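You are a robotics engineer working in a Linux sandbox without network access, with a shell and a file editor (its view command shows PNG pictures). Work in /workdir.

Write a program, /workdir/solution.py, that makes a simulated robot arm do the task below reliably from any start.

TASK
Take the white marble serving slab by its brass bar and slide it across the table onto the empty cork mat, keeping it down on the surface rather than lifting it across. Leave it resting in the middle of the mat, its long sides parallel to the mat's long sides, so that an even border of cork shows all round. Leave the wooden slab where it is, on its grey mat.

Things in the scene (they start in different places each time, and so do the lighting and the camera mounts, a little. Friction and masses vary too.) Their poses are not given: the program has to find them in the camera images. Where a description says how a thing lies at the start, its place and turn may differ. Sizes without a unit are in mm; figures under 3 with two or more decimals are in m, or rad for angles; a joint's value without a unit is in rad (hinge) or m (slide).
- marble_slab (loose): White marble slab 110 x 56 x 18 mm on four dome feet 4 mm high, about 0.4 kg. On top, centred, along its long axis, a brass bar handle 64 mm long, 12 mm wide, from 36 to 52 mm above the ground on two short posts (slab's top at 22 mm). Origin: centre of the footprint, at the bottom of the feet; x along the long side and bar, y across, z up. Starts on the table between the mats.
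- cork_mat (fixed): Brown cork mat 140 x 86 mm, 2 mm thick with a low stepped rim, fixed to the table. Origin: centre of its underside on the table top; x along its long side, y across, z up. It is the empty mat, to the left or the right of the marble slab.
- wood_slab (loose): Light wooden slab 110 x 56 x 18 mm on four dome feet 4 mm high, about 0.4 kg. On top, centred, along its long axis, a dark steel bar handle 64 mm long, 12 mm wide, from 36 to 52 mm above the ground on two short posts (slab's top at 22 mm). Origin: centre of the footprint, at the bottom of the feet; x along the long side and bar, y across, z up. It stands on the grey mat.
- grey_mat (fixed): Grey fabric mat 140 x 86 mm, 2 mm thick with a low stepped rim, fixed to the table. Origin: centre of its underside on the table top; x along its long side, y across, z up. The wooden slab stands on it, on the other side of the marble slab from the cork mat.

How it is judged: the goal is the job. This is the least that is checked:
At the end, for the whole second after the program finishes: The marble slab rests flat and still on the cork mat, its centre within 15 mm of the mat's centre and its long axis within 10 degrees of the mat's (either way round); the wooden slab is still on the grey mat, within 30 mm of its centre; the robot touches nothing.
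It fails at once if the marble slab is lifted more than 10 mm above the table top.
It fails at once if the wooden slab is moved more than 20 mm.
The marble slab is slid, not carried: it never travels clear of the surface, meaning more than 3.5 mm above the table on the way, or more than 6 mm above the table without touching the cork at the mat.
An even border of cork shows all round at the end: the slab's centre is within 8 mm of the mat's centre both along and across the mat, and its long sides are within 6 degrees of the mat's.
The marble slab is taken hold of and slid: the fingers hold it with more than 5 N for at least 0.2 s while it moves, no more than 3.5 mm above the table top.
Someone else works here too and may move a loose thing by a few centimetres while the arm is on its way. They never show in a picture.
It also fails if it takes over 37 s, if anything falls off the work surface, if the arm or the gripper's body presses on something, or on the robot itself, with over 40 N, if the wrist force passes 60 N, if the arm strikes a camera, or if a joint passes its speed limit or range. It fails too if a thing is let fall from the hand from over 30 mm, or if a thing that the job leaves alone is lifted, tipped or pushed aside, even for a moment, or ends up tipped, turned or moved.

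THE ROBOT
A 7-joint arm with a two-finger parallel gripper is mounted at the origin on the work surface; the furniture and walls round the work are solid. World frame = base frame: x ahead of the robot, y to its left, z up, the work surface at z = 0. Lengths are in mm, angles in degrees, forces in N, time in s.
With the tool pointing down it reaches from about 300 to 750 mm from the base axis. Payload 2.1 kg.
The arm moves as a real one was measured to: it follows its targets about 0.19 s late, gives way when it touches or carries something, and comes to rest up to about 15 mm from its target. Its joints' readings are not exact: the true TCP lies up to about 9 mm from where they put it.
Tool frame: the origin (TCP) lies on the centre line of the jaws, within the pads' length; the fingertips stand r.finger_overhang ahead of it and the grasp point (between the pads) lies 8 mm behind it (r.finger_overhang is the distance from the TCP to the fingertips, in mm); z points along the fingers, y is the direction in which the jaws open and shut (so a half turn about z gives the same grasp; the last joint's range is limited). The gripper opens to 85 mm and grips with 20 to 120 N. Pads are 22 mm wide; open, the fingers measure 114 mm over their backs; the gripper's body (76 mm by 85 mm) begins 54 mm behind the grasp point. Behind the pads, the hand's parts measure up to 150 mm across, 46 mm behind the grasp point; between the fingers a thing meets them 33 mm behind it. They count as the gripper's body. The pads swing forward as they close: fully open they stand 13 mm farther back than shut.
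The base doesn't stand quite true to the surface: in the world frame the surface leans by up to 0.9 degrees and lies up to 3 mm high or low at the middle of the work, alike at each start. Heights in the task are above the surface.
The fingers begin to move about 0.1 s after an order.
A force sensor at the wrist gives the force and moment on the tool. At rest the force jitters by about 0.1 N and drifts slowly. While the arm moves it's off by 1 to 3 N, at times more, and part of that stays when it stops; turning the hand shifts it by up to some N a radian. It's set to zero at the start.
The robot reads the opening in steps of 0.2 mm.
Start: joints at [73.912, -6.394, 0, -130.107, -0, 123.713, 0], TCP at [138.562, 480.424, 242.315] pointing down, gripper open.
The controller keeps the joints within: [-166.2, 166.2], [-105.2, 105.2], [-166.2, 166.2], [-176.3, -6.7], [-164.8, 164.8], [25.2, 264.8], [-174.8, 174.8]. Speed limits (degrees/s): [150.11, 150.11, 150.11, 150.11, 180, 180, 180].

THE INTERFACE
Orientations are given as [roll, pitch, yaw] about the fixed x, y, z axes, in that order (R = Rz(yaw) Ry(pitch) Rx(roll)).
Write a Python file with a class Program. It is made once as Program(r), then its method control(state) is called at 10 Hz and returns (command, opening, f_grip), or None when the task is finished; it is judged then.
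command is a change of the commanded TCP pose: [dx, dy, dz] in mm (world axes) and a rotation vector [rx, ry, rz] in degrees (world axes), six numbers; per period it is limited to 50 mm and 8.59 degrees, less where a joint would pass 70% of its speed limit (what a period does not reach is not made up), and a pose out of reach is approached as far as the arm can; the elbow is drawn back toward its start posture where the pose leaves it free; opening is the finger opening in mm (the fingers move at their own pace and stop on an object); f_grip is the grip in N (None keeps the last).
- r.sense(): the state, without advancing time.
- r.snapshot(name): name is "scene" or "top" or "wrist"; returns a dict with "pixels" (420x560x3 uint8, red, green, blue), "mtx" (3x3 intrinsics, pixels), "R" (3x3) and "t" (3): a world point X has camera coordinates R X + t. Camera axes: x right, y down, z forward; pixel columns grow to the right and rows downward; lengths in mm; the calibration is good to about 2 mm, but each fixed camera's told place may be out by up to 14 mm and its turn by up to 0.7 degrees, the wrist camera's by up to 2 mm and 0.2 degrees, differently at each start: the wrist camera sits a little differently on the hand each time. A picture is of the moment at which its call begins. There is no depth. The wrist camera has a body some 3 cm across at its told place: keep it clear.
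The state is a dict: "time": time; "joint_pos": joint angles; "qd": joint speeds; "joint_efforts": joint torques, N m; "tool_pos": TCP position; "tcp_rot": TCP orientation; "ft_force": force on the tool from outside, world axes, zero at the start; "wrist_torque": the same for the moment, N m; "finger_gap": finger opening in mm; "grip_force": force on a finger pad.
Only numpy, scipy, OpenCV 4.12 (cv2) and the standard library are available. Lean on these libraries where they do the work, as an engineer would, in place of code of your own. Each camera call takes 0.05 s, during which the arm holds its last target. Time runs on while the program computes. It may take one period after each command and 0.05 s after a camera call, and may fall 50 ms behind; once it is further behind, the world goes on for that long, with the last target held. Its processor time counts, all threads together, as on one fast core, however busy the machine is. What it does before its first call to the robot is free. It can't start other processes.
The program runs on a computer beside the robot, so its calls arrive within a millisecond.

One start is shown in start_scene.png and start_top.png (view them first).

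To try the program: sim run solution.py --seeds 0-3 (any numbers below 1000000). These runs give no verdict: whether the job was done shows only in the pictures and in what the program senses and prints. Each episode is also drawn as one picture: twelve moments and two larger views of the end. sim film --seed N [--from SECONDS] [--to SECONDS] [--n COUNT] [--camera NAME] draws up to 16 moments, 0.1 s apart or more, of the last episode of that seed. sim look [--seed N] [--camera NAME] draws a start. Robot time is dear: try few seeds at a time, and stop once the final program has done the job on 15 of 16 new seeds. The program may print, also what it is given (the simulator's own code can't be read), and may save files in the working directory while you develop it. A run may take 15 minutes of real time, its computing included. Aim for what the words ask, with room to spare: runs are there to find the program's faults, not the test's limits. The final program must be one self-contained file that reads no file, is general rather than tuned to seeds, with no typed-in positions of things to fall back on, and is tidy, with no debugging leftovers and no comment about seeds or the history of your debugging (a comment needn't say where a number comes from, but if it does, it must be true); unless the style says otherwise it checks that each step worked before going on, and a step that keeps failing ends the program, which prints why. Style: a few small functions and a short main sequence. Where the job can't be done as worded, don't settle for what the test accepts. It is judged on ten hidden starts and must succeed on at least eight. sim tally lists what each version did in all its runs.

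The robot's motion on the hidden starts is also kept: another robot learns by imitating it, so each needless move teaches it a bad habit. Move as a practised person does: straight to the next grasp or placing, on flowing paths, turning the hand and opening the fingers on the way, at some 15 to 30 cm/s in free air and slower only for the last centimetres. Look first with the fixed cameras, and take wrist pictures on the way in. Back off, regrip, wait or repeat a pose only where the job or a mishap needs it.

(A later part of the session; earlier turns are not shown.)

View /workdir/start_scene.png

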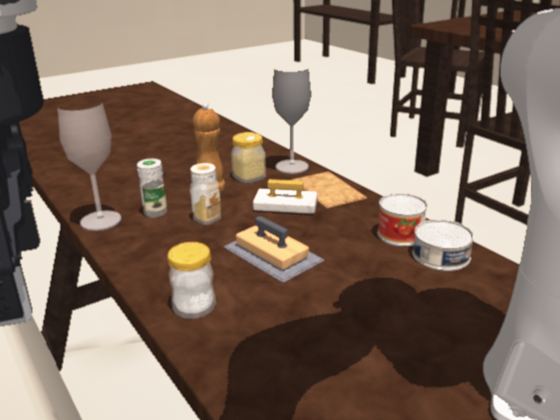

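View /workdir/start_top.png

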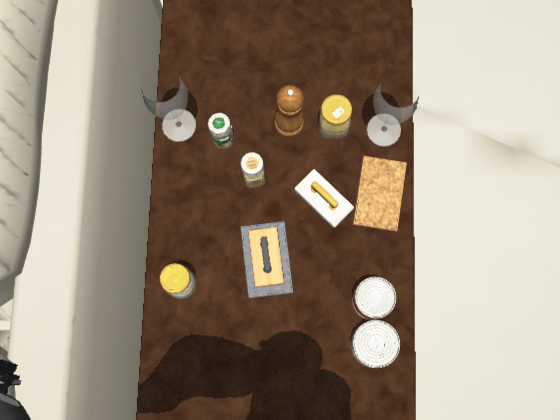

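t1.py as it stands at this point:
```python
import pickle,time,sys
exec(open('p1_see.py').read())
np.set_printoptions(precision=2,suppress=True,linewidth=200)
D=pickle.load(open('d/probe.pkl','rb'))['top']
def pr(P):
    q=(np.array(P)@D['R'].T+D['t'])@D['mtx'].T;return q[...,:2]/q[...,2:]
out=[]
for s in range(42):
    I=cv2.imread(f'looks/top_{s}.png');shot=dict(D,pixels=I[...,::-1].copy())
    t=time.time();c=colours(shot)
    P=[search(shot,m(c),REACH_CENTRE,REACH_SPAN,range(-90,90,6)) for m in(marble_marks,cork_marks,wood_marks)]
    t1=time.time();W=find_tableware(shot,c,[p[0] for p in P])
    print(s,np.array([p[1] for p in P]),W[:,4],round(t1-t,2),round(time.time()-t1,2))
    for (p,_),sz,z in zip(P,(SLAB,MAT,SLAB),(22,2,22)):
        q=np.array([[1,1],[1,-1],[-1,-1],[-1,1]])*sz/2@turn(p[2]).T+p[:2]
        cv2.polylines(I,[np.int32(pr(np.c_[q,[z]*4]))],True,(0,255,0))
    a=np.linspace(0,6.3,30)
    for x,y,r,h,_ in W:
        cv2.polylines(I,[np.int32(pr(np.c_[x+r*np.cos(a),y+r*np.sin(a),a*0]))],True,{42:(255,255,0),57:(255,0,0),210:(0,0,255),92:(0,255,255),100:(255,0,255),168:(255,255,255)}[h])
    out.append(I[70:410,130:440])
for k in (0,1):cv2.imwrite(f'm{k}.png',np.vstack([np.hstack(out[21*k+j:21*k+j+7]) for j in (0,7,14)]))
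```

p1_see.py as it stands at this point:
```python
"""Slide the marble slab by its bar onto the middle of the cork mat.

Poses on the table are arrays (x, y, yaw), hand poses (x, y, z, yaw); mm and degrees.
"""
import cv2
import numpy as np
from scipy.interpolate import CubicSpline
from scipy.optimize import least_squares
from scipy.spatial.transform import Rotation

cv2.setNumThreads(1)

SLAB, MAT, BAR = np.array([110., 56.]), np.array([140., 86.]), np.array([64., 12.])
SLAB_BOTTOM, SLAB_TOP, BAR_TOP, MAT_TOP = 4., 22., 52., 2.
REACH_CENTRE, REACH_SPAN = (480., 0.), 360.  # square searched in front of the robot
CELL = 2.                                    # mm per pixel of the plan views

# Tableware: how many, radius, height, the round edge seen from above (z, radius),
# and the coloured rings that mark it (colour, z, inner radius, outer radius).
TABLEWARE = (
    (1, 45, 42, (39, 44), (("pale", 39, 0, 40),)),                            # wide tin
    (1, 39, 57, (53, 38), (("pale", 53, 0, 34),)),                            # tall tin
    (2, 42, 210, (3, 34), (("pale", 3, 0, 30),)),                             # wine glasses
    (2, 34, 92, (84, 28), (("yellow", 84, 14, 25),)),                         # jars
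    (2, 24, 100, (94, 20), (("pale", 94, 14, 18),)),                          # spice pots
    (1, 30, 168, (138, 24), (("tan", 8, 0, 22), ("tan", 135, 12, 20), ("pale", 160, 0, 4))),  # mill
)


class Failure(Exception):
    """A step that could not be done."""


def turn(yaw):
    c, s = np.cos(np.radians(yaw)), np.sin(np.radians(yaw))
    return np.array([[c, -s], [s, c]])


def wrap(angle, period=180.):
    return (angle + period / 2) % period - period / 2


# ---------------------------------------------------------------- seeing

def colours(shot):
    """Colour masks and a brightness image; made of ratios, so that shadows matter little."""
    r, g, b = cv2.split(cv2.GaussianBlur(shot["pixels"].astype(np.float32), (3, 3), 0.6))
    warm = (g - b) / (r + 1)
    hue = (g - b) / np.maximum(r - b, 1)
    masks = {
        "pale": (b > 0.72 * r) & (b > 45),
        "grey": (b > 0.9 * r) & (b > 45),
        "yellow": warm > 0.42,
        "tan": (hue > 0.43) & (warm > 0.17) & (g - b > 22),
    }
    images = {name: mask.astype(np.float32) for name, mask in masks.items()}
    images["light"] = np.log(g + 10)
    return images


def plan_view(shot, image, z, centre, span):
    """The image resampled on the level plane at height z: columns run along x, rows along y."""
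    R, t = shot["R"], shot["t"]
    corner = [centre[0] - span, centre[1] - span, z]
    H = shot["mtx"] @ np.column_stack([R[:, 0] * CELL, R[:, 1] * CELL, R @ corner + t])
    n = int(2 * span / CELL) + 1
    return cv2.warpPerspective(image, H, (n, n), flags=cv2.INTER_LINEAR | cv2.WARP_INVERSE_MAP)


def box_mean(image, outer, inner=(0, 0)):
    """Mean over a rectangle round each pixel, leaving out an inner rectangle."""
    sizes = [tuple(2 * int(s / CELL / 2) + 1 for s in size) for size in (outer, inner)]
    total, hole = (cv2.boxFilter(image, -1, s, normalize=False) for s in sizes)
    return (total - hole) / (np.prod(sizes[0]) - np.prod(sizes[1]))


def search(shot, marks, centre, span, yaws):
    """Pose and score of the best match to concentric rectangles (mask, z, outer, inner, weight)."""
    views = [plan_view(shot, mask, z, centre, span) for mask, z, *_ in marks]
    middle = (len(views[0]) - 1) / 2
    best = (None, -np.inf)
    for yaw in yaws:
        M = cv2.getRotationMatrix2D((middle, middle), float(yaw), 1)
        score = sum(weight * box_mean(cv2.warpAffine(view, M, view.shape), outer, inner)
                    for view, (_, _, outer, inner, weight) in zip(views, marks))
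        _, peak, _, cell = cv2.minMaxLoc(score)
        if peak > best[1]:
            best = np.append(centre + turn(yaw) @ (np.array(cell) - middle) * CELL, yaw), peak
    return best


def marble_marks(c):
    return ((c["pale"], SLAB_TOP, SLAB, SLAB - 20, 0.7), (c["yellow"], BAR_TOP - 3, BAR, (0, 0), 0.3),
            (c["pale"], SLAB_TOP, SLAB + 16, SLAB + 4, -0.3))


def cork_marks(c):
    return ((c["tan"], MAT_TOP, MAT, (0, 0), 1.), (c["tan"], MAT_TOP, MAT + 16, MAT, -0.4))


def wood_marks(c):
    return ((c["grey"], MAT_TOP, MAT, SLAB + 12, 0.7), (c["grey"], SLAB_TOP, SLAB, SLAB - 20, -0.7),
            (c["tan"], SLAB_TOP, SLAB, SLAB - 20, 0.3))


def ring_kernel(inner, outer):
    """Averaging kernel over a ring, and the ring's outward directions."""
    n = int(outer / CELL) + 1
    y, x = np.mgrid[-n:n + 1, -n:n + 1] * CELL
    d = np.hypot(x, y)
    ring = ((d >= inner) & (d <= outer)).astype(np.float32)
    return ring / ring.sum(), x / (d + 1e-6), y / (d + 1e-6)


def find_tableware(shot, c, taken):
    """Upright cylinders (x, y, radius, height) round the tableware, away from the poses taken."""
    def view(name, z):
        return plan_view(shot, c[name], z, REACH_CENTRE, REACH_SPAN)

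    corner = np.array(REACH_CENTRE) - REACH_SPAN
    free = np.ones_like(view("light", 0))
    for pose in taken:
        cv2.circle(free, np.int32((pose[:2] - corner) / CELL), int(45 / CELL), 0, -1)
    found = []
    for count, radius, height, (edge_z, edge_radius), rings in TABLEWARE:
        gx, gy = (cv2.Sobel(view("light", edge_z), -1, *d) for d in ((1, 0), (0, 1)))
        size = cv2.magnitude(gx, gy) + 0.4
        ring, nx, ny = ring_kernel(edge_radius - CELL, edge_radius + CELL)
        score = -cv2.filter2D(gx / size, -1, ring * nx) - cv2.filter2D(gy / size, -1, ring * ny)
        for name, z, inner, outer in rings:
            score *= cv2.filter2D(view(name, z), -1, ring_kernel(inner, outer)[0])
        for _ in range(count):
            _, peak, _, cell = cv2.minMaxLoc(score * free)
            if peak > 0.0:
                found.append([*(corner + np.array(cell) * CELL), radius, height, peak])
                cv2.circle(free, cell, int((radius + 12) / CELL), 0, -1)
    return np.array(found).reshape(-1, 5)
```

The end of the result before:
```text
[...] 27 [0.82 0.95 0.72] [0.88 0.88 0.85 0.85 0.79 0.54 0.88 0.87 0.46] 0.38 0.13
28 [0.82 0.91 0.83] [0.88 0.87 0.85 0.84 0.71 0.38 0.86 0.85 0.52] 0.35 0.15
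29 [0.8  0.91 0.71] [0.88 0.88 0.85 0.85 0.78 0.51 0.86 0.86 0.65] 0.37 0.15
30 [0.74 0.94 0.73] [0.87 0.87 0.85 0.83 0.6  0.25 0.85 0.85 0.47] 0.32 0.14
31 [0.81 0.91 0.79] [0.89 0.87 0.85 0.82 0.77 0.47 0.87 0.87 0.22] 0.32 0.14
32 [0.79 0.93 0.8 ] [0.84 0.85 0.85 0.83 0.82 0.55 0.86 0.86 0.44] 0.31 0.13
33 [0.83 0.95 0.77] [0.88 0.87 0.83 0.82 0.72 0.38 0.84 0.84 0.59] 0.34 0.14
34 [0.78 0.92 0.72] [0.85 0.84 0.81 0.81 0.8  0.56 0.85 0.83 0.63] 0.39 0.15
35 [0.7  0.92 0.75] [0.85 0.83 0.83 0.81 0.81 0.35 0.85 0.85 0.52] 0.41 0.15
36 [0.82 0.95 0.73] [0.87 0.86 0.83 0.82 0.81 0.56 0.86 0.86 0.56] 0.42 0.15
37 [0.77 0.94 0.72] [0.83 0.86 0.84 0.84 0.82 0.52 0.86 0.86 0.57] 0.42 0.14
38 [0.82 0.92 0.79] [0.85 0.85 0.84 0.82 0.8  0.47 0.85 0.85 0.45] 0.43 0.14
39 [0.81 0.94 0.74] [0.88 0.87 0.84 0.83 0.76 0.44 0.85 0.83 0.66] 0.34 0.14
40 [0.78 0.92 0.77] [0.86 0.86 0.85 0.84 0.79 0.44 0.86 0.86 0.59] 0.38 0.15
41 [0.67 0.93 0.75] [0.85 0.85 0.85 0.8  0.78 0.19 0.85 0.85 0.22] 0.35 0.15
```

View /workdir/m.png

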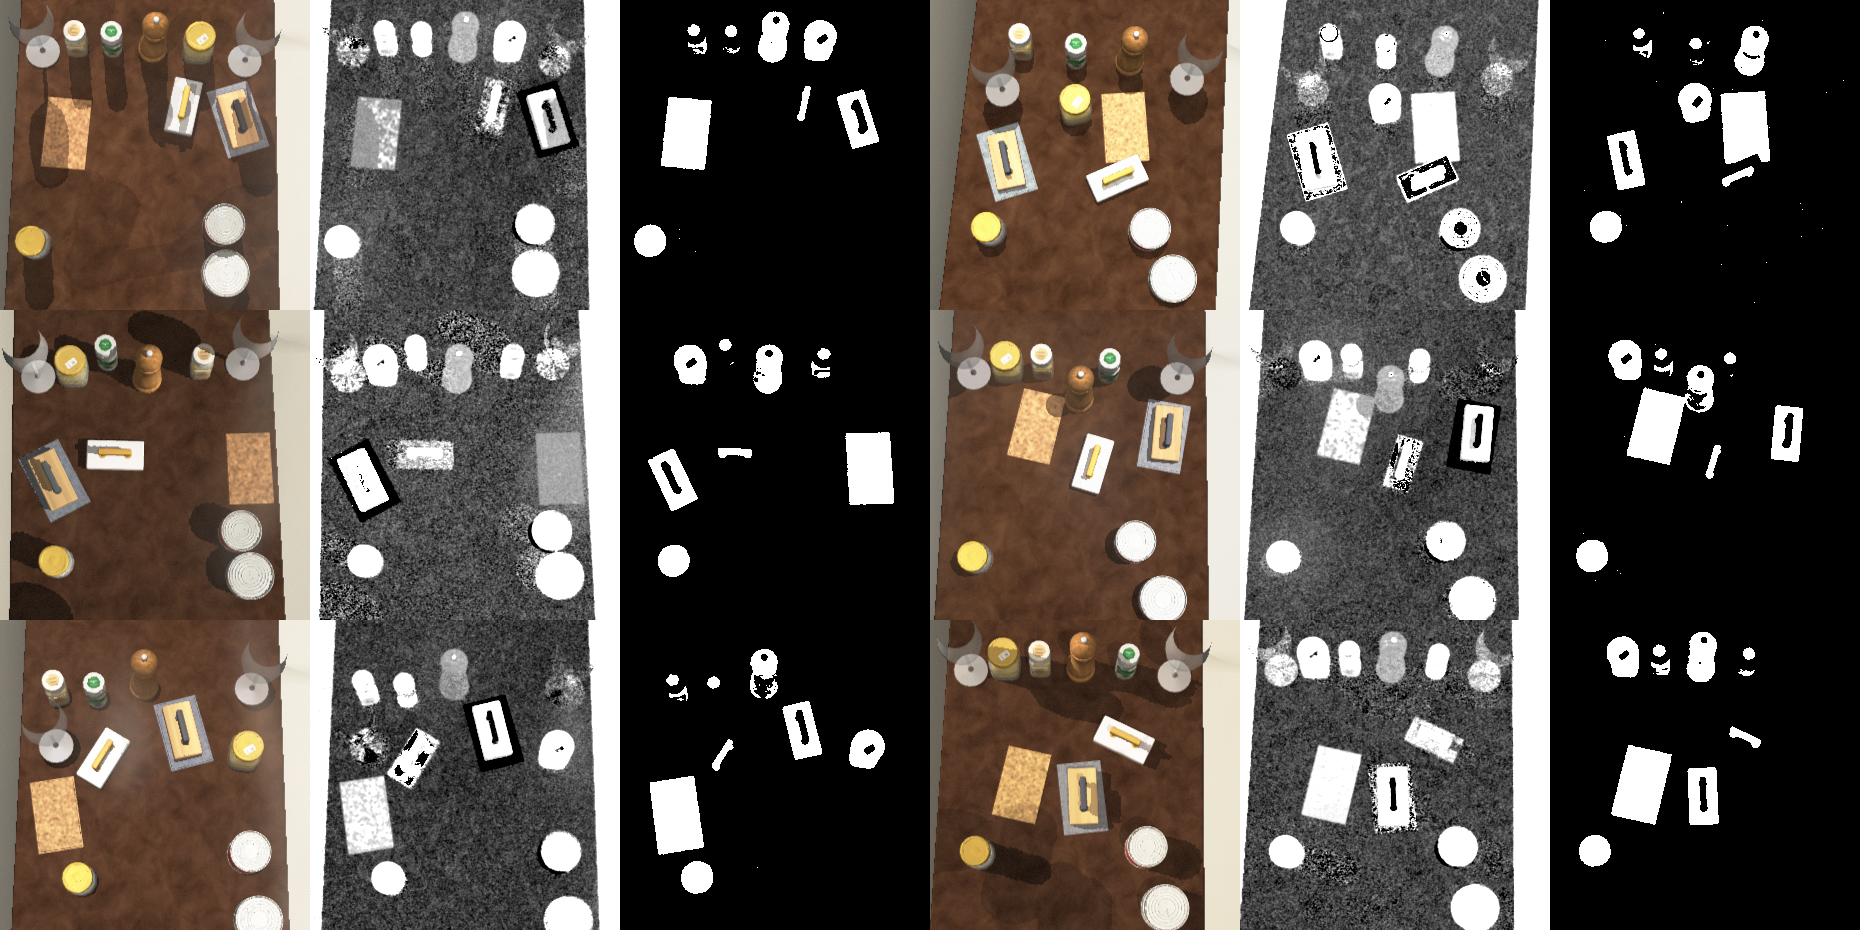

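```bash
cd /workdir; python3 - <<'E'
s=open('p1_see.py').read()
s=s.replace('''    masks = {''','''    brownish = hue[::4, ::4][(r - b)[::4, ::4] > 20]
    table_hue = np.percentile(brownish, 35) if brownish.size else np.inf
    masks = {''')
s=s.replace('"yellow": warm > 0.42','"yellow": (hue > 0.58) & (warm > 0.3)').replace('(hue > 0.43) & (warm > 0.17) & (g - b > 22)','(hue > table_hue + 0.05) & (warm > 0.15) & (g - b > 14)')
open('p1_see.py','w').write(s)
E
python3 t1.py
cat > p2.py <<'E'


def edge_points(shot, mask, pose, level, size, top, bottom, reach):
    """Where the mask ends near each side of a box: (ray from the camera, side, height of that edge)."""
    R, t = shot["R"], shot["t"]
    eye = turn(-pose[2]) @ ((-R.T @ t)[:2] - pose[:2])
    side = np.repeat(np.arange(4), 24)
    normal = NORMALS[side]
    half = np.abs(normal) @ size / 2
    along = np.tile(np.linspace(-0.44, 0.44, 24), 4)[:, None] * np.abs(normal[:, ::-1]) * size
    z = np.where(normal @ eye > half, bottom, top)  # a face turned to the camera adds to the outline
    steps = np.arange(-reach - 3, reach + 3, 0.25)
    xy = along[:, None] + normal[:, None] * (half[:, None] + steps)[..., None]
    world = np.dstack([xy @ turn(pose[2]).T + pose[:2], np.broadcast_to(z[:, None] + level, xy.shape[:2])])
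    pixel = (world @ R.T + t) @ shot["mtx"].T
    pixel = (pixel[..., :2] / pixel[..., 2:]).astype(np.float32)
    profile = cv2.remap(mask, pixel, None, cv2.INTER_LINEAR, borderValue=np.nan)
    drop = cv2.filter2D(np.nan_to_num(profile, nan=0.5), -1, np.repeat([[1., -1.]], 12, axis=1) / 12)[:, 12:-12]
    seen = (drop.max(axis=1) > 0.7) & np.isfinite(profile).all(axis=1)
    hit = world[np.arange(len(side)), drop.argmax(axis=1) + 12]
    return (hit + R.T @ t)[seen], side[seen], z[seen]


def fit_box(shot, mask, pose, level, size, top, bottom, stiffness):
    """Refine a pose and the table level under it from the outline; None if too little of it shows."""
    eye = -shot["R"].T @ shot["t"]
    fit = np.append(pose, level)
    for reach in (8, 3):
        rays, side, z = edge_points(shot, mask, fit[:3], fit[3], size, top, bottom, reach)
        if len(side) < 20:
            return None

        def misses(p):
            xy = eye[:2] + rays[:, :2] * ((z + p[3] - eye[2]) / rays[:, 2])[:, None]
            local = (xy - p[:2]) @ turn(p[2])
            miss = np.sum(local * NORMALS[side], axis=1) - np.abs(NORMALS[side]) @ size / 2
            return np.append(miss, stiffness * (p[3] - level))

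        result = least_squares(misses, fit, loss="cauchy", f_scale=reach / 6, max_nfev=12)
        fit = result.x
    count = np.bincount(side[np.abs(result.fun[:-1]) < 1.2], minlength=4)
    return (fit, count) if count[:2].max() >= 8 and count[2:].min() >= 4 else None
E
cat > drv.py <<'E'
exec(open('/workdir/p1_see.py').read())
import pickle
class Program:
    def __init__(s,r):
        s.r=r; s.log=[]; s.shots=[]; s.g=s.main()
    def control(s,st):
        s.st=st
        o=next(s.g,None)
        s.log.append((st,s.pos.copy(),s.yaw))
        if o is None: pickle.dump((s.log,s.shots),open('d/exp.pkl','wb'))
        return o
    def go(s,p,op):
        d=np.r_[p[:3]-s.pos,0,0,p[3]-s.yaw]; s.pos=p[:3].copy(); s.yaw=p[3]
        return d,op,40
    def snap(s,n='wrist'):
        st=s.r.sense();s.shots.append((n,st,s.r.snapshot(n)))
    def move(s,a,b,T,op,every=4):
        t0=s.st['time'];k=0
        while 1:
            u=min(1,(s.st['time']+.1-t0)/T);k+=1
            if k%every==0:s.snap()
            yield s.go(a+(b-a)*u*u*(3-2*u),op)
            if u>=1:break
    def main(s):
        s.pos=np.array(s.st['tool_pos']);s.yaw=s.st['tcp_rot'][2]
        s.snap('top');shot=s.shots[0][2];c=colours(shot)
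        m,k=[search(shot,f(c),REACH_CENTRE,REACH_SPAN,range(-90,90,6))[0] for f in(marble_marks,cork_marks)]
        print(m,k)
        a=np.r_[s.pos,s.yaw];b=np.r_[m[:2],240,m[2]]
        yield from s.move(a,b,2.6,50)
        yield from s.move(b,b,.6,50)
        c=np.r_[m[:2],85,m[2]]
        yield from s.move(b,c,1.3,50,3)
        yield from s.move(c,c,.8,50)
        s.snap('top');s.snap('scene')
        d=np.r_[k[:2],85,k[2]]
        yield from s.move(c,d,1.5,12)
        yield from s.move(d,d,.8,12)
        s.snap('top');s.snap('scene')
E
sim run drv.py --seeds 26
```

```text
0 [0.94 0.92 0.75] [0.86 0.86 0.85 0.83 0.83 0.78 0.85 0.83 0.66] 0.46 0.16
1 [0.89 0.93 0.83] [0.89 0.87 0.84 0.84 0.81 0.78 0.84 0.83 0.7 ] 0.44 0.15
2 [0.88 0.95 0.79] [0.87 0.87 0.84 0.83 0.8  0.76 0.86 0.84 0.54] 0.4 0.15
3 [0.9  0.93 0.75] [0.88 0.87 0.85 0.85 0.82 0.79 0.85 0.84 0.7 ] 0.42 0.15
4 [0.91 0.92 0.79] [0.87 0.85 0.83 0.83 0.85 0.79 0.84 0.84 0.68] 0.42 0.15
5 [0.86 0.94 0.67] [0.87 0.87 0.84 0.84 0.81 0.8  0.88 0.87 0.64] 0.4 0.16
6 [0.89 0.94 0.69] [0.85 0.86 0.82 0.81 0.81 0.8  0.85 0.85 0.67] 0.39 0.15
7 [0.89 0.92 0.87] [0.88 0.87 0.84 0.84 0.86 0.78 0.84 0.84 0.7 ] 0.4 0.15
8 [0.89 0.93 0.73] [0.87 0.87 0.85 0.83 0.83 0.8  0.86 0.86 0.66] 0.39 0.15
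9 [0.89 0.89 0.73] [0.88 0.88 0.85 0.84 0.8  0.79 0.87 0.86 0.66] 0.39 0.15
10 [0.87 0.92 0.67] [0.85 0.85 0.84 0.82 0.79 0.74 0.85 0.85 0.65] 0.4 0.15
11 [0.91 0.91 0.79] [0.86 0.86 0.85 0.83 0.78 0.77 0.87 0.86 0.58] 0.43 0.16
12 [0.86 0.94 0.64] [0.88 0.77 0.85 0.85 0.82 0.8  0.86 0.86 0.66] 0.4 0.16
13 [0.89 0.91 0.8 ] [0.86 0.85 0.83 0.82 0.79 0.77 0.83 0.82 0.69] 0.4 0.15
14 [0.92 0.93 0.78] [0.87 0.87 0.84 0.84 0.79 0.79 0.84 0.83 0.67] 0.4 0.16
15 [0.91 0.89 0.74] [0.84 0.83 0.82 0.81 0.81 0.79 0.84 0.84 0.68] 0.38 0.15
16 [0.9  0.94 0.7 ] [0.88 0.87 0.86 0.85 0.82 0.8  0.87 0.86 0.73] 0.45 0.15
17 [0.88 0.92 0.8 ] [0.8  0.84 0.82 0.82 0.83 0.76 0.85 0.84 0.7 ] 0.49 0.15
18 [0.89 0.93 0.73] [0.88 0.86 0.86 0.86 0.81 0.8  0.86 0.85 0.65] 0.44 0.15
19 [0.85 0.94 0.66] [0.86 0.87 0.85 0.83 0.8  0.75 0.86 0.86 0.67] 0.4 0.14
20 [0.93 0.88 0.8 ] [0.84 0.81 0.81 0.79 0.74 0.74 0.82 0.79 0.61] 0.37 0.15
21 [0.88 0.92 0.69] [0.88 0.87 0.84 0.83 0.78 0.78 0.86 0.86 0.64] 0.35 0.14
22 [0.86 0.93 0.7 ] [0.86 0.86 0.84 0.82 0.85 0.8  0.85 0.85 0.66] 0.38 0.15
23 [0.88 0.94 0.72] [0.87 0.86 0.84 0.82 0.71 0.7  0.84 0.82 0.55] 0.37 0.16
24 [0.89 0.9  0.82] [0.88 0.75 0.84 0.84 0.85 0.8  0.86 0.85 0.69] 0.44 0.15
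25 [0.89 0.94 0.71] [0.83 0.84 0.83 0.81 0.78 0.74 0.85 0.85 0.6 ] 0.43 0.16
26 [0.88 0.92 0.74] [0.86 0.86 0.85 0.83 0.78 0.78 0.85 0.84 0.64] 0.4 0.16
27 [0.89 0.95 0.73] [0.88 0.88 0.85 0.85 0.81 0.79 0.88 0.87 0.64] 0.44 0.16
28 [0.9  0.91 0.83] [0.88 0.87 0.85 0.84 0.81 0.76 0.86 0.85 0.69] 0.4 0.15
29 [0.88 0.91 0.72] [0.88 0.88 0.85 0.85 0.8  0.79 0.86 0.86 0.67] 0.43 0.15
30 [0.87 0.94 0.75] [0.87 0.87 0.85 0.83 0.79 0.72 0.85 0.85 0.61] 0.41 0.16
31 [0.9  0.92 0.8 ] [0.89 0.87 0.85 0.82 0.8  0.8  0.87 0.87 0.71] 0.43 0.14
32 [0.86 0.93 0.8 ] [0.84 0.85 0.85 0.83 0.83 0.81 0.86 0.86 0.66] 0.42 0.15
33 [0.9  0.95 0.77] [0.88 0.87 0.83 0.82 0.79 0.78 0.84 0.84 0.64] 0.45 0.16
34 [0.88 0.92 0.73] [0.85 0.84 0.81 0.81 0.8  0.79 0.85 0.83 0.67] 0.45 0.13
35 [0.88 0.92 0.76] [0.85 0.83 0.83 0.81 0.82 0.77 0.85 0.85 0.65] 0.39 0.16
36 [0.9  0.94 0.74] [0.87 0.86 0.83 0.82 0.81 0.8  0.86 0.86 0.64] 0.41 0.14
37 [0.88 0.94 0.73] [0.83 0.86 0.84 0.84 0.83 0.8  0.86 0.86 0.65] 0.4 0.13
38 [0.91 0.91 0.8 ] [0.85 0.85 0.84 0.82 0.81 0.8  0.85 0.85 0.64] 0.42 0.16
39 [0.87 0.93 0.75] [0.88 0.87 0.84 0.83 0.8  0.79 0.85 0.83 0.68] 0.44 0.15
40 [0.91 0.92 0.78] [0.86 0.86 0.85 0.84 0.82 0.78 0.86 0.86 0.69] 0.41 0.16
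41 [0.86 0.92 0.75] [0.85 0.85 0.85 0.8  0.82 0.76 0.85 0.85 0.64] 0.42 0.16
seed 26: ran (9.4 s, 0.2 s of it while the program computed)
  peaks (forces smoothed over 0.04 s; joint_speed as a share of its limit): {'wrist_N': 2.51, 'joint_speed': 0.22}
  printed:
    [474.  70.   0.] [473.75231611 212.51109723   6.        ]
seed 26 drawn, picture: /workdir/pics/film_2_26.png
1 run
```

```bash
cd /workdir; cat > t2.py <<'E'
import pickle,time
exec(open('p1_see.py').read()+open('p2.py').read())
NORMALS=np.array([[1.,0],[-1,0],[0,1],[0,-1]])
np.set_printoptions(precision=2,suppress=True,linewidth=200)
log,shots=pickle.load(open('d/exp.pkl','rb'))
for st,p,y in log[::2]: print(round(st['time'],2),p,round(y,1),st['tool_pos'],st['tcp_rot'],st['ft_force'],round(st['finger_gap'],1))
ims=[]
for n,st,sh in shots:
    ims.append(sh['pixels'][...,::-1])
    if n=='scene':continue
    Rt=Rotation.from_euler('xyz',st['tcp_rot'],degrees=True).as_matrix()
    t=time.time();c=colours(sh);print(n,round(st['time'],2),st['tool_pos'],Rt.T@(-sh['R'].T@sh['t']-st['tool_pos']))
    for f,pr,mk,sz,zt,zb in((marble_marks,(474,70,0),'pale',SLAB,22,4),(cork_marks,(474,212,6),'tan',MAT,1,1)):
        p,sc=search(sh,f(c),np.array(pr[:2]),130,pr[2]+np.arange(-24,25,6))
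        print('    ',p,round(sc,2),fit_box(sh,c[mk],p,0,sz,zt,zb,.05),round(time.time()-t,3))
while len(ims)%5:ims.append(ims[0]*0)
cv2.imwrite('m.png',cv2.resize(np.vstack([np.hstack(ims[j:j+5]) for j in range(0,len(ims),5)]),None,fx=.7,fy=.7,interpolation=cv2.INTER_AREA))
E
python3 t2.py
```

View /workdir/m.png

View /workdir/pics/film_2_26.png

```text
0.0 [139.92 478.33 241.2 ] 73.6 [138.47 480.1  241.21] [180.     0.12  73.91] [0. 0. 0.] 85.5
0.45 [177.16 432.81 241.07] 65.4 [138.73 479.87 241.03] [-180.      0.14   73.84] [-1.3   0.94  0.62] 73.3
0.7 [214.22 387.52 240.93] 57.2 [171.13 449.92 235.1 ] [-179.68    1.1    67.53] [ 1.36 -0.77 -0.22] 50.1
0.9 [249.19 344.77 240.81] 49.5 [201.   417.07 235.96] [-179.57    1.19   61.43] [-0.43  2.01 -0.82] 50.1
1.15 [296.56 286.88 240.64] 39.1 [247.69 360.53 237.54] [-179.55    1.02   52.01] [ 0.68  0.2  -0.06] 50.1
1.35 [335.14 239.72 240.5 ] 30.6 [279.21 319.66 237.98] [-179.71    0.83   44.35] [-2.4   4.45 -0.35] 50.1
1.6 [381.22 183.4  240.33] 20.4 [332.71 252.17 237.85] [-179.54    0.68   33.18] [ 0.58 -1.53  0.82] 50.1
1.8 [414.13 143.17 240.22] 13.2 [360.52 210.7  237.39] [-179.48    0.7    25.56] [-0.67  1.56 -0.37] 50.1
2.05 [447.33 102.6  240.1 ] 5.9 [400.38 149.54 239.75] [-179.04    0.5    15.55] [-0.37 -0.86  0.14] 50.1
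2.25 [465.29  80.65 240.03] 1.9 [423.91 119.12 240.58] [-179.39    0.4     9.85] [ 0.05 -0.03  0.97] 50.1
2.5 [474.  70. 240.] 0.0 [453.66  80.97 239.64] [179.68   0.36   3.91] [ 0.46  0.11 -0.91] 50.1
2.7 [474.  70. 240.] 0.0 [464.33  69.76 238.18] [179.5   0.5   1.7] [1.15 0.25 0.69] 50.1
2.9 [474.  70. 240.] 0.0 [468.43  66.1  237.73] [179.46   0.55   0.84] [-0.09  0.11 -0.12] 50.1
3.15 [474.  70. 240.] 0.0 [468.56  67.42 238.15] [179.44   0.51   0.73] [-0.36  0.1  -0.15] 50.1
3.35 [474.    70.   230.12] 0.0 [468.55  67.61 238.5 ] [179.42   0.47   0.58] [-0.18  0.03  0.17] 50.1
3.6 [474.    70.   197.14] 0.0 [469.91  67.59 234.85] [179.33   0.51   0.26] [-0.24  0.18 -0.12] 50.1
3.8 [474.   70.  162.5] 0.0 [472.49  68.5  218.31] [179.34   0.27  -0.1 ] [0.42 0.34 1.1 ] 50.1
4.05 [474.    70.   119.99] 0.0 [471.39  68.71 176.01] [179.13   0.6   -0.34] [0.97 0.53 0.16] 50.1
4.3 [474.    70.    90.71] 0.0 [470.73  68.85 130.11] [179.19   0.61  -0.34] [ 0.26 -0.96 -0.18] 50.1
4.5 [474.  70.  85.] 0.0 [471.08  68.79 103.43] [179.14   0.68  -0.35] [ 0.38 -0.57  0.4 ] 50.1
4.75 [474.  70.  85.] 0.0 [470.78  68.24  83.85] [178.99   0.9   -0.34] [-0.58 -0.07 -0.35] 50.1
4.95 [474.  70.  85.] 0.0 [471.09  68.36  82.89] [179.06   0.86  -0.36] [-0.18  0.03  0.01] 50.1
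5.2 [474.  70.  85.] 0.0 [471.17  68.44  82.78] [179.16   0.85  -0.4 ] [-0.1   0.05 -0.04] 50.1
5.4 [474.  70.  85.] 0.0 [471.12  68.75  82.68] [179.23   0.87  -0.41] [-0.13 -0.07  0.03] 50.1
5.75 [473.97  84.82  85.  ] 0.6 [471.1   68.95  82.56] [179.34   0.88  -0.43] [-0.25 -0.08  0.06] 50.1
5.95 [473.94 106.95  85.  ] 1.6 [470.51  73.68  82.51] [179.43   0.87   0.1 ] [-0.74 -0.79 -0.45] 21.7
6.2 [473.88 141.26  85.  ] 3.0 [469.08  94.99  83.82] [179.74   0.7    1.69] [-0.29 -0.6  -0.05] 12.0
6.4 [473.83 169.08  85.  ] 4.2 [469.36 122.81  86.28] [-179.96    0.24    2.84] [ 0.25 -0.69  1.31] 12.0
6.65 [473.78 197.69  85.  ] 5.4 [468.92 158.42  86.06] [-179.68   -0.07    4.19] [-0.36 -1.03 -0.02] 12.0
6.85 [473.76 210.7   85.  ] 5.9 [470.17 184.7   85.69] [-179.4    -0.38    5.18] [ 0.31  0.43 -1.4 ] 12.0
7.1 [473.75 212.51  85.  ] 6.0 [470.9  207.    84.38] [-179.19   -0.59    5.99] [0.75 0.61 0.1 ] 12.0
7.3 [473.75 212.51  85.  ] 6.0 [472.32 210.67  83.75] [-179.18   -0.66    6.14] [-0.05 -0.1  -0.3 ] 12.0
7.55 [473.75 212.51  85.  ] 6.0 [472.75 210.85  83.72] [-179.18   -0.67    6.14] [-0.07 -0.35  0.01] 12.0
7.75 [473.75 212.51  85.  ] 6.0 [472.75 210.86  83.72] [-179.18   -0.67    6.15] [-0.06 -0.22  0.02] 12.0
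8.0 [473.75 212.51  85.  ] 6.0 [472.74 210.85  83.72] [-179.18   -0.67    6.14] [ 0.05 -0.18 -0.06] 12.0
top 0.0 [138.47 480.1  241.21] [ -400.58   196.93 -1100.66]
     [474.  70.   0.] 0.87 None 0.03
     [473.79 213.99   6.  ] 0.93 (array([467.56, 209.  ,   5.59,  35.38]), array([23, 20, 15, 19])) 0.044
wrist 0.55 [145.94 473.4  238.64] [ -75.05   21.66 -131.57]
     [302.36   4.11 -24.  ] 0.0 None 0.014
     [297.42 257.85  30.  ] 0.06 None 0.019
wrist 1.0 [220.25 394.57 236.47] [ -75.05   21.65 -131.57]
     [302.36   4.11 -24.  ] 0.0 None 0.01
     [339.9  244.16   6.  ] 0.63 None 0.015
wrist 1.45 [302.13 291.79 237.67] [ -75.05   21.65 -131.57]
     [498.91  62.56   6.  ] 0.21 None 0.016
     [504.67 207.18   6.  ] 0.84 None 0.029
wrist 1.9 [377.34 184.19 237.96] [ -75.05   21.65 -131.56]
     [502.  56.   0.] 0.81 None 0.018
     [501.11 202.78   6.  ] 0.58 (array([489.32, 193.15,   5.67,  37.51]), array([ 0, 23, 23, 24])) 0.031
wrist 2.35 [437.75 101.69 240.59] [ -75.05   21.65 -131.57]
     [500.  54.   0.] 0.83 None 0.02
     [499.96 194.62   6.  ] 0.84 None 0.035
wrist 2.9 [468.43  66.1  237.73] [ -75.05   21.66 -131.57]
     [500.  56.   0.] 0.88 (array([501.12,  55.34,   2.73,  -0.56]), array([24, 24, 24, 24])) 0.016
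     [497.55 198.39   6.  ] 0.97 (array([497.02, 196.42,   5.87,   5.16]), array([24, 24, 24, 24])) 0.028
wrist 3.45 [468.5   67.54 238.14] [ -75.05   21.65 -131.57]
     [500.  56.   0.] 0.88 (array([500.96,  55.37,   2.64,  -0.37]), array([24, 24, 24, 24])) 0.016
     [497.55 198.39   6.  ] 0.97 (array([496.85, 196.24,   5.97,   5.42]), array([24, 24, 24, 24])) 0.028
wrist 3.8 [472.49  68.5  218.31] [ -75.05   21.65 -131.56]
     [498.  56.   0.] 0.86 (array([500.68,  55.82,   2.94,  -1.24]), array([24, 24, 24, 24])) 0.016
     [497.55 198.39   6.  ] 0.96 (array([496.53, 196.52,   6.  ,   4.23]), array([20, 24, 24, 24])) 0.027
wrist 4.15 [471.95  69.23 158.75] [ -75.05   21.65 -131.56]
     [498.  56.   0.] 0.86 (array([499.67,  56.99,   2.88,  -0.91]), array([22, 24, 24, 18])) 0.019
     [495.56 198.18   6.  ] 0.93 (array([495.28, 197.42,   6.32,   4.16]), array([17, 24, 24, 20])) 0.031
wrist 4.5 [471.08  68.79 103.43] [ -75.05   21.65 -131.57]
     [496.  56.   0.] 0.82 (array([499.39,  57.95,   2.92,  -1.12]), array([22, 24, 24, 14])) 0.02
     [496.19 192.21   6.  ] 0.75 None 0.035
wrist 4.95 [471.09  68.36  82.89] [ -75.05   21.65 -131.57]
     [496.  58.   0.] 0.8 (array([499.43,  58.41,   3.01,  -1.03]), array([ 9, 24, 24, 13])) 0.018
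     [490.67 184.39  24.  ] 0.53 None 0.025
wrist 5.4 [471.12  68.75  82.68] [ -75.05   21.66 -131.57]
     [496.  58.   0.] 0.8 (array([499.36,  58.52,   3.23,  -1.04]), array([ 9, 24, 24, 14])) 0.021
     [486.94 179.99  12.  ] 0.53 None 0.027
top 5.55 [471.1   68.87  82.61] [ -272.81    43.47 -1255.64]
     [420.18 170.17  -6.  ] 0.49 None 0.011
     [500. 218.   0.] 0.48 None 0.025
wrist 5.95 [470.51  73.68  82.51] [ -75.05   21.66 -131.56]
     [496.  60.   0.] 0.58 (array([498.33,  59.33,   3.27,   3.84]), array([ 0, 24, 24, 19])) 0.023
     [492. 192.   0.] 0.61 None 0.036
wrist 6.4 [469.36 122.81  86.28] [ -75.05   21.65 -131.56]
     [496.  62.   0.] 0.76 (array([497.74,  63.22,   3.1 ,  10.79]), array([ 0, 24, 21, 23])) 0.018
     [485.44 206.25  12.  ] 0.73 (array([493.81, 198.93,   6.52,  12.76]), array([ 0, 24, 21, 12])) 0.031
wrist 6.85 [470.17 184.7   85.69] [ -75.05   21.65 -131.56]
     [500.  62.   0.] 0.85 (array([501.11,  59.53,   3.22,  -0.07]), array([19, 24,  8, 24])) 0.021
     [496.92 204.35   6.  ] 0.62 (array([495.09, 202.35,   6.32,  10.75]), array([ 0, 24, 18, 20])) 0.035
wrist 7.4 [472.67 210.82  83.68] [ -75.05   21.65 -131.56]
     [498.  64.   0.] 0.71 None 0.017
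     [497.13 202.37   6.  ] 0.74 (array([496.66, 202.38,   6.17,   3.69]), array([ 4, 24, 13, 21])) 0.027
wrist 7.85 [472.74 210.86  83.72] [ -75.05   21.66 -131.57]
     [500.  64.   0.] 0.71 None 0.02
     [497.13 202.37   6.  ] 0.74 (array([496.59, 202.44,   6.36,   4.02]), array([ 4, 24, 13, 21])) 0.035
top 8.0 [472.74 210.85  83.72] [ -257.24   121.53 -1263.95]
     [474.  70.   0.] 0.87 (array([472.47,  70.96,   2.47,  18.35]), array([22, 20, 19,  9])) 0.02
     [469.93 154.11  -6.  ] 0.03 None 0.027
```

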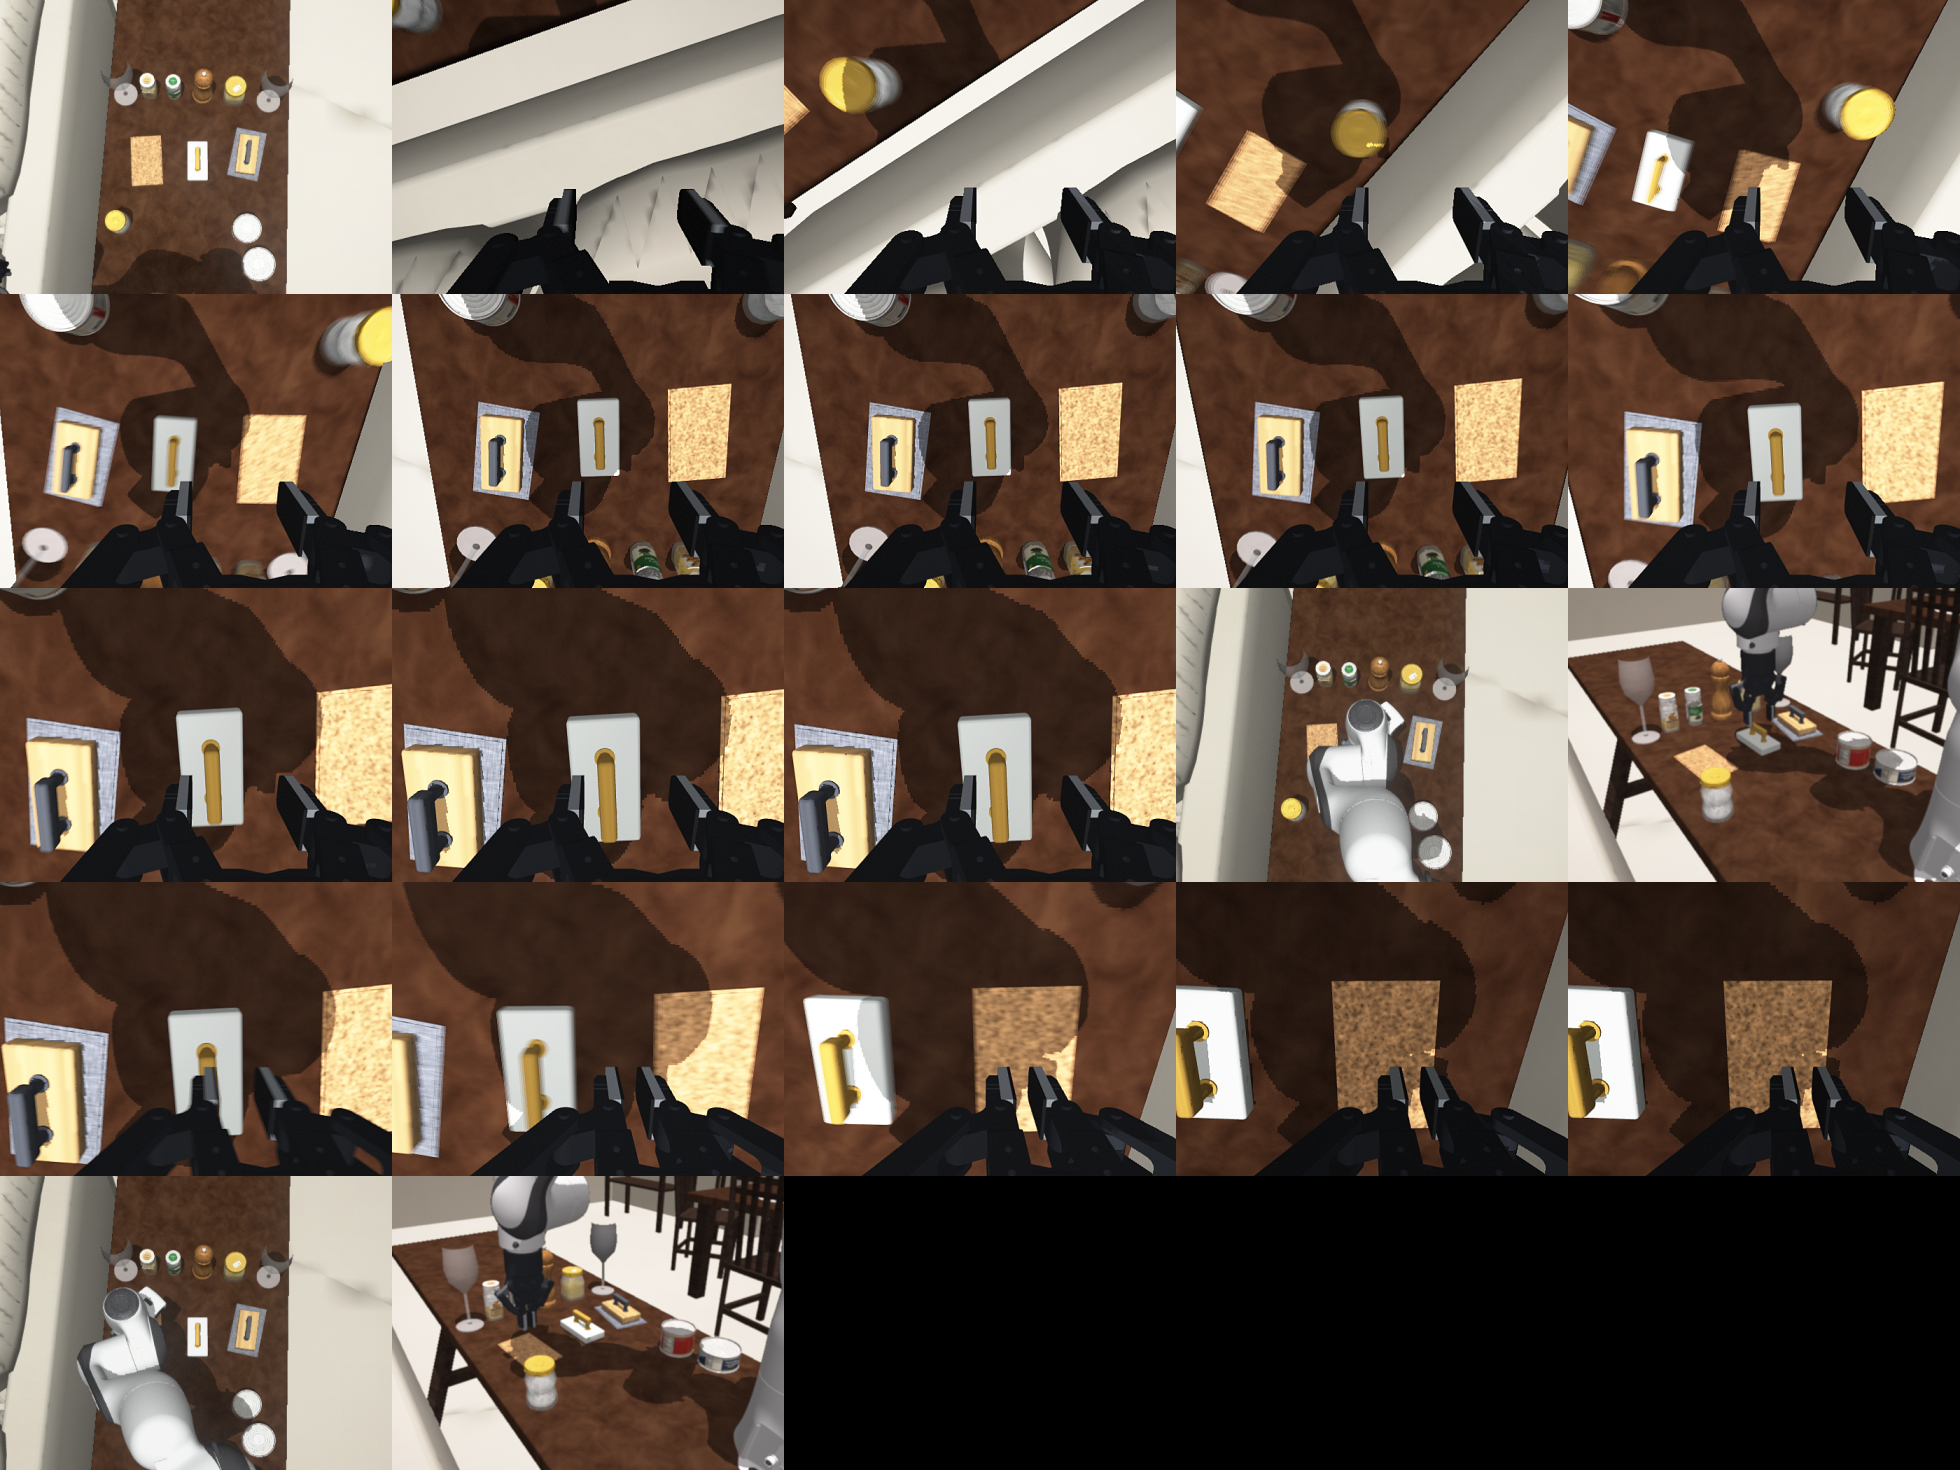

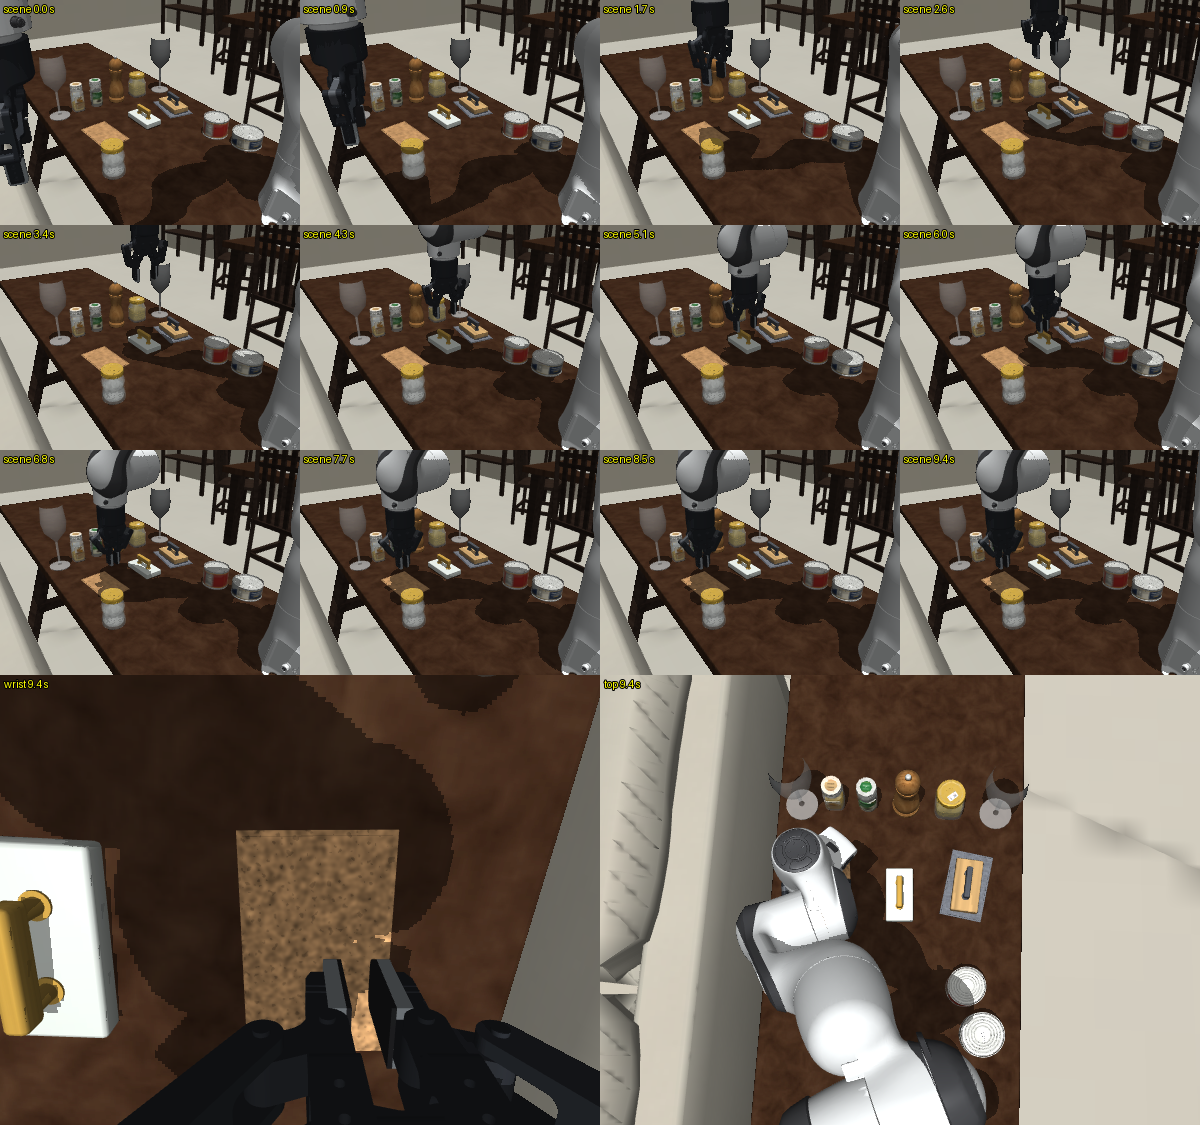

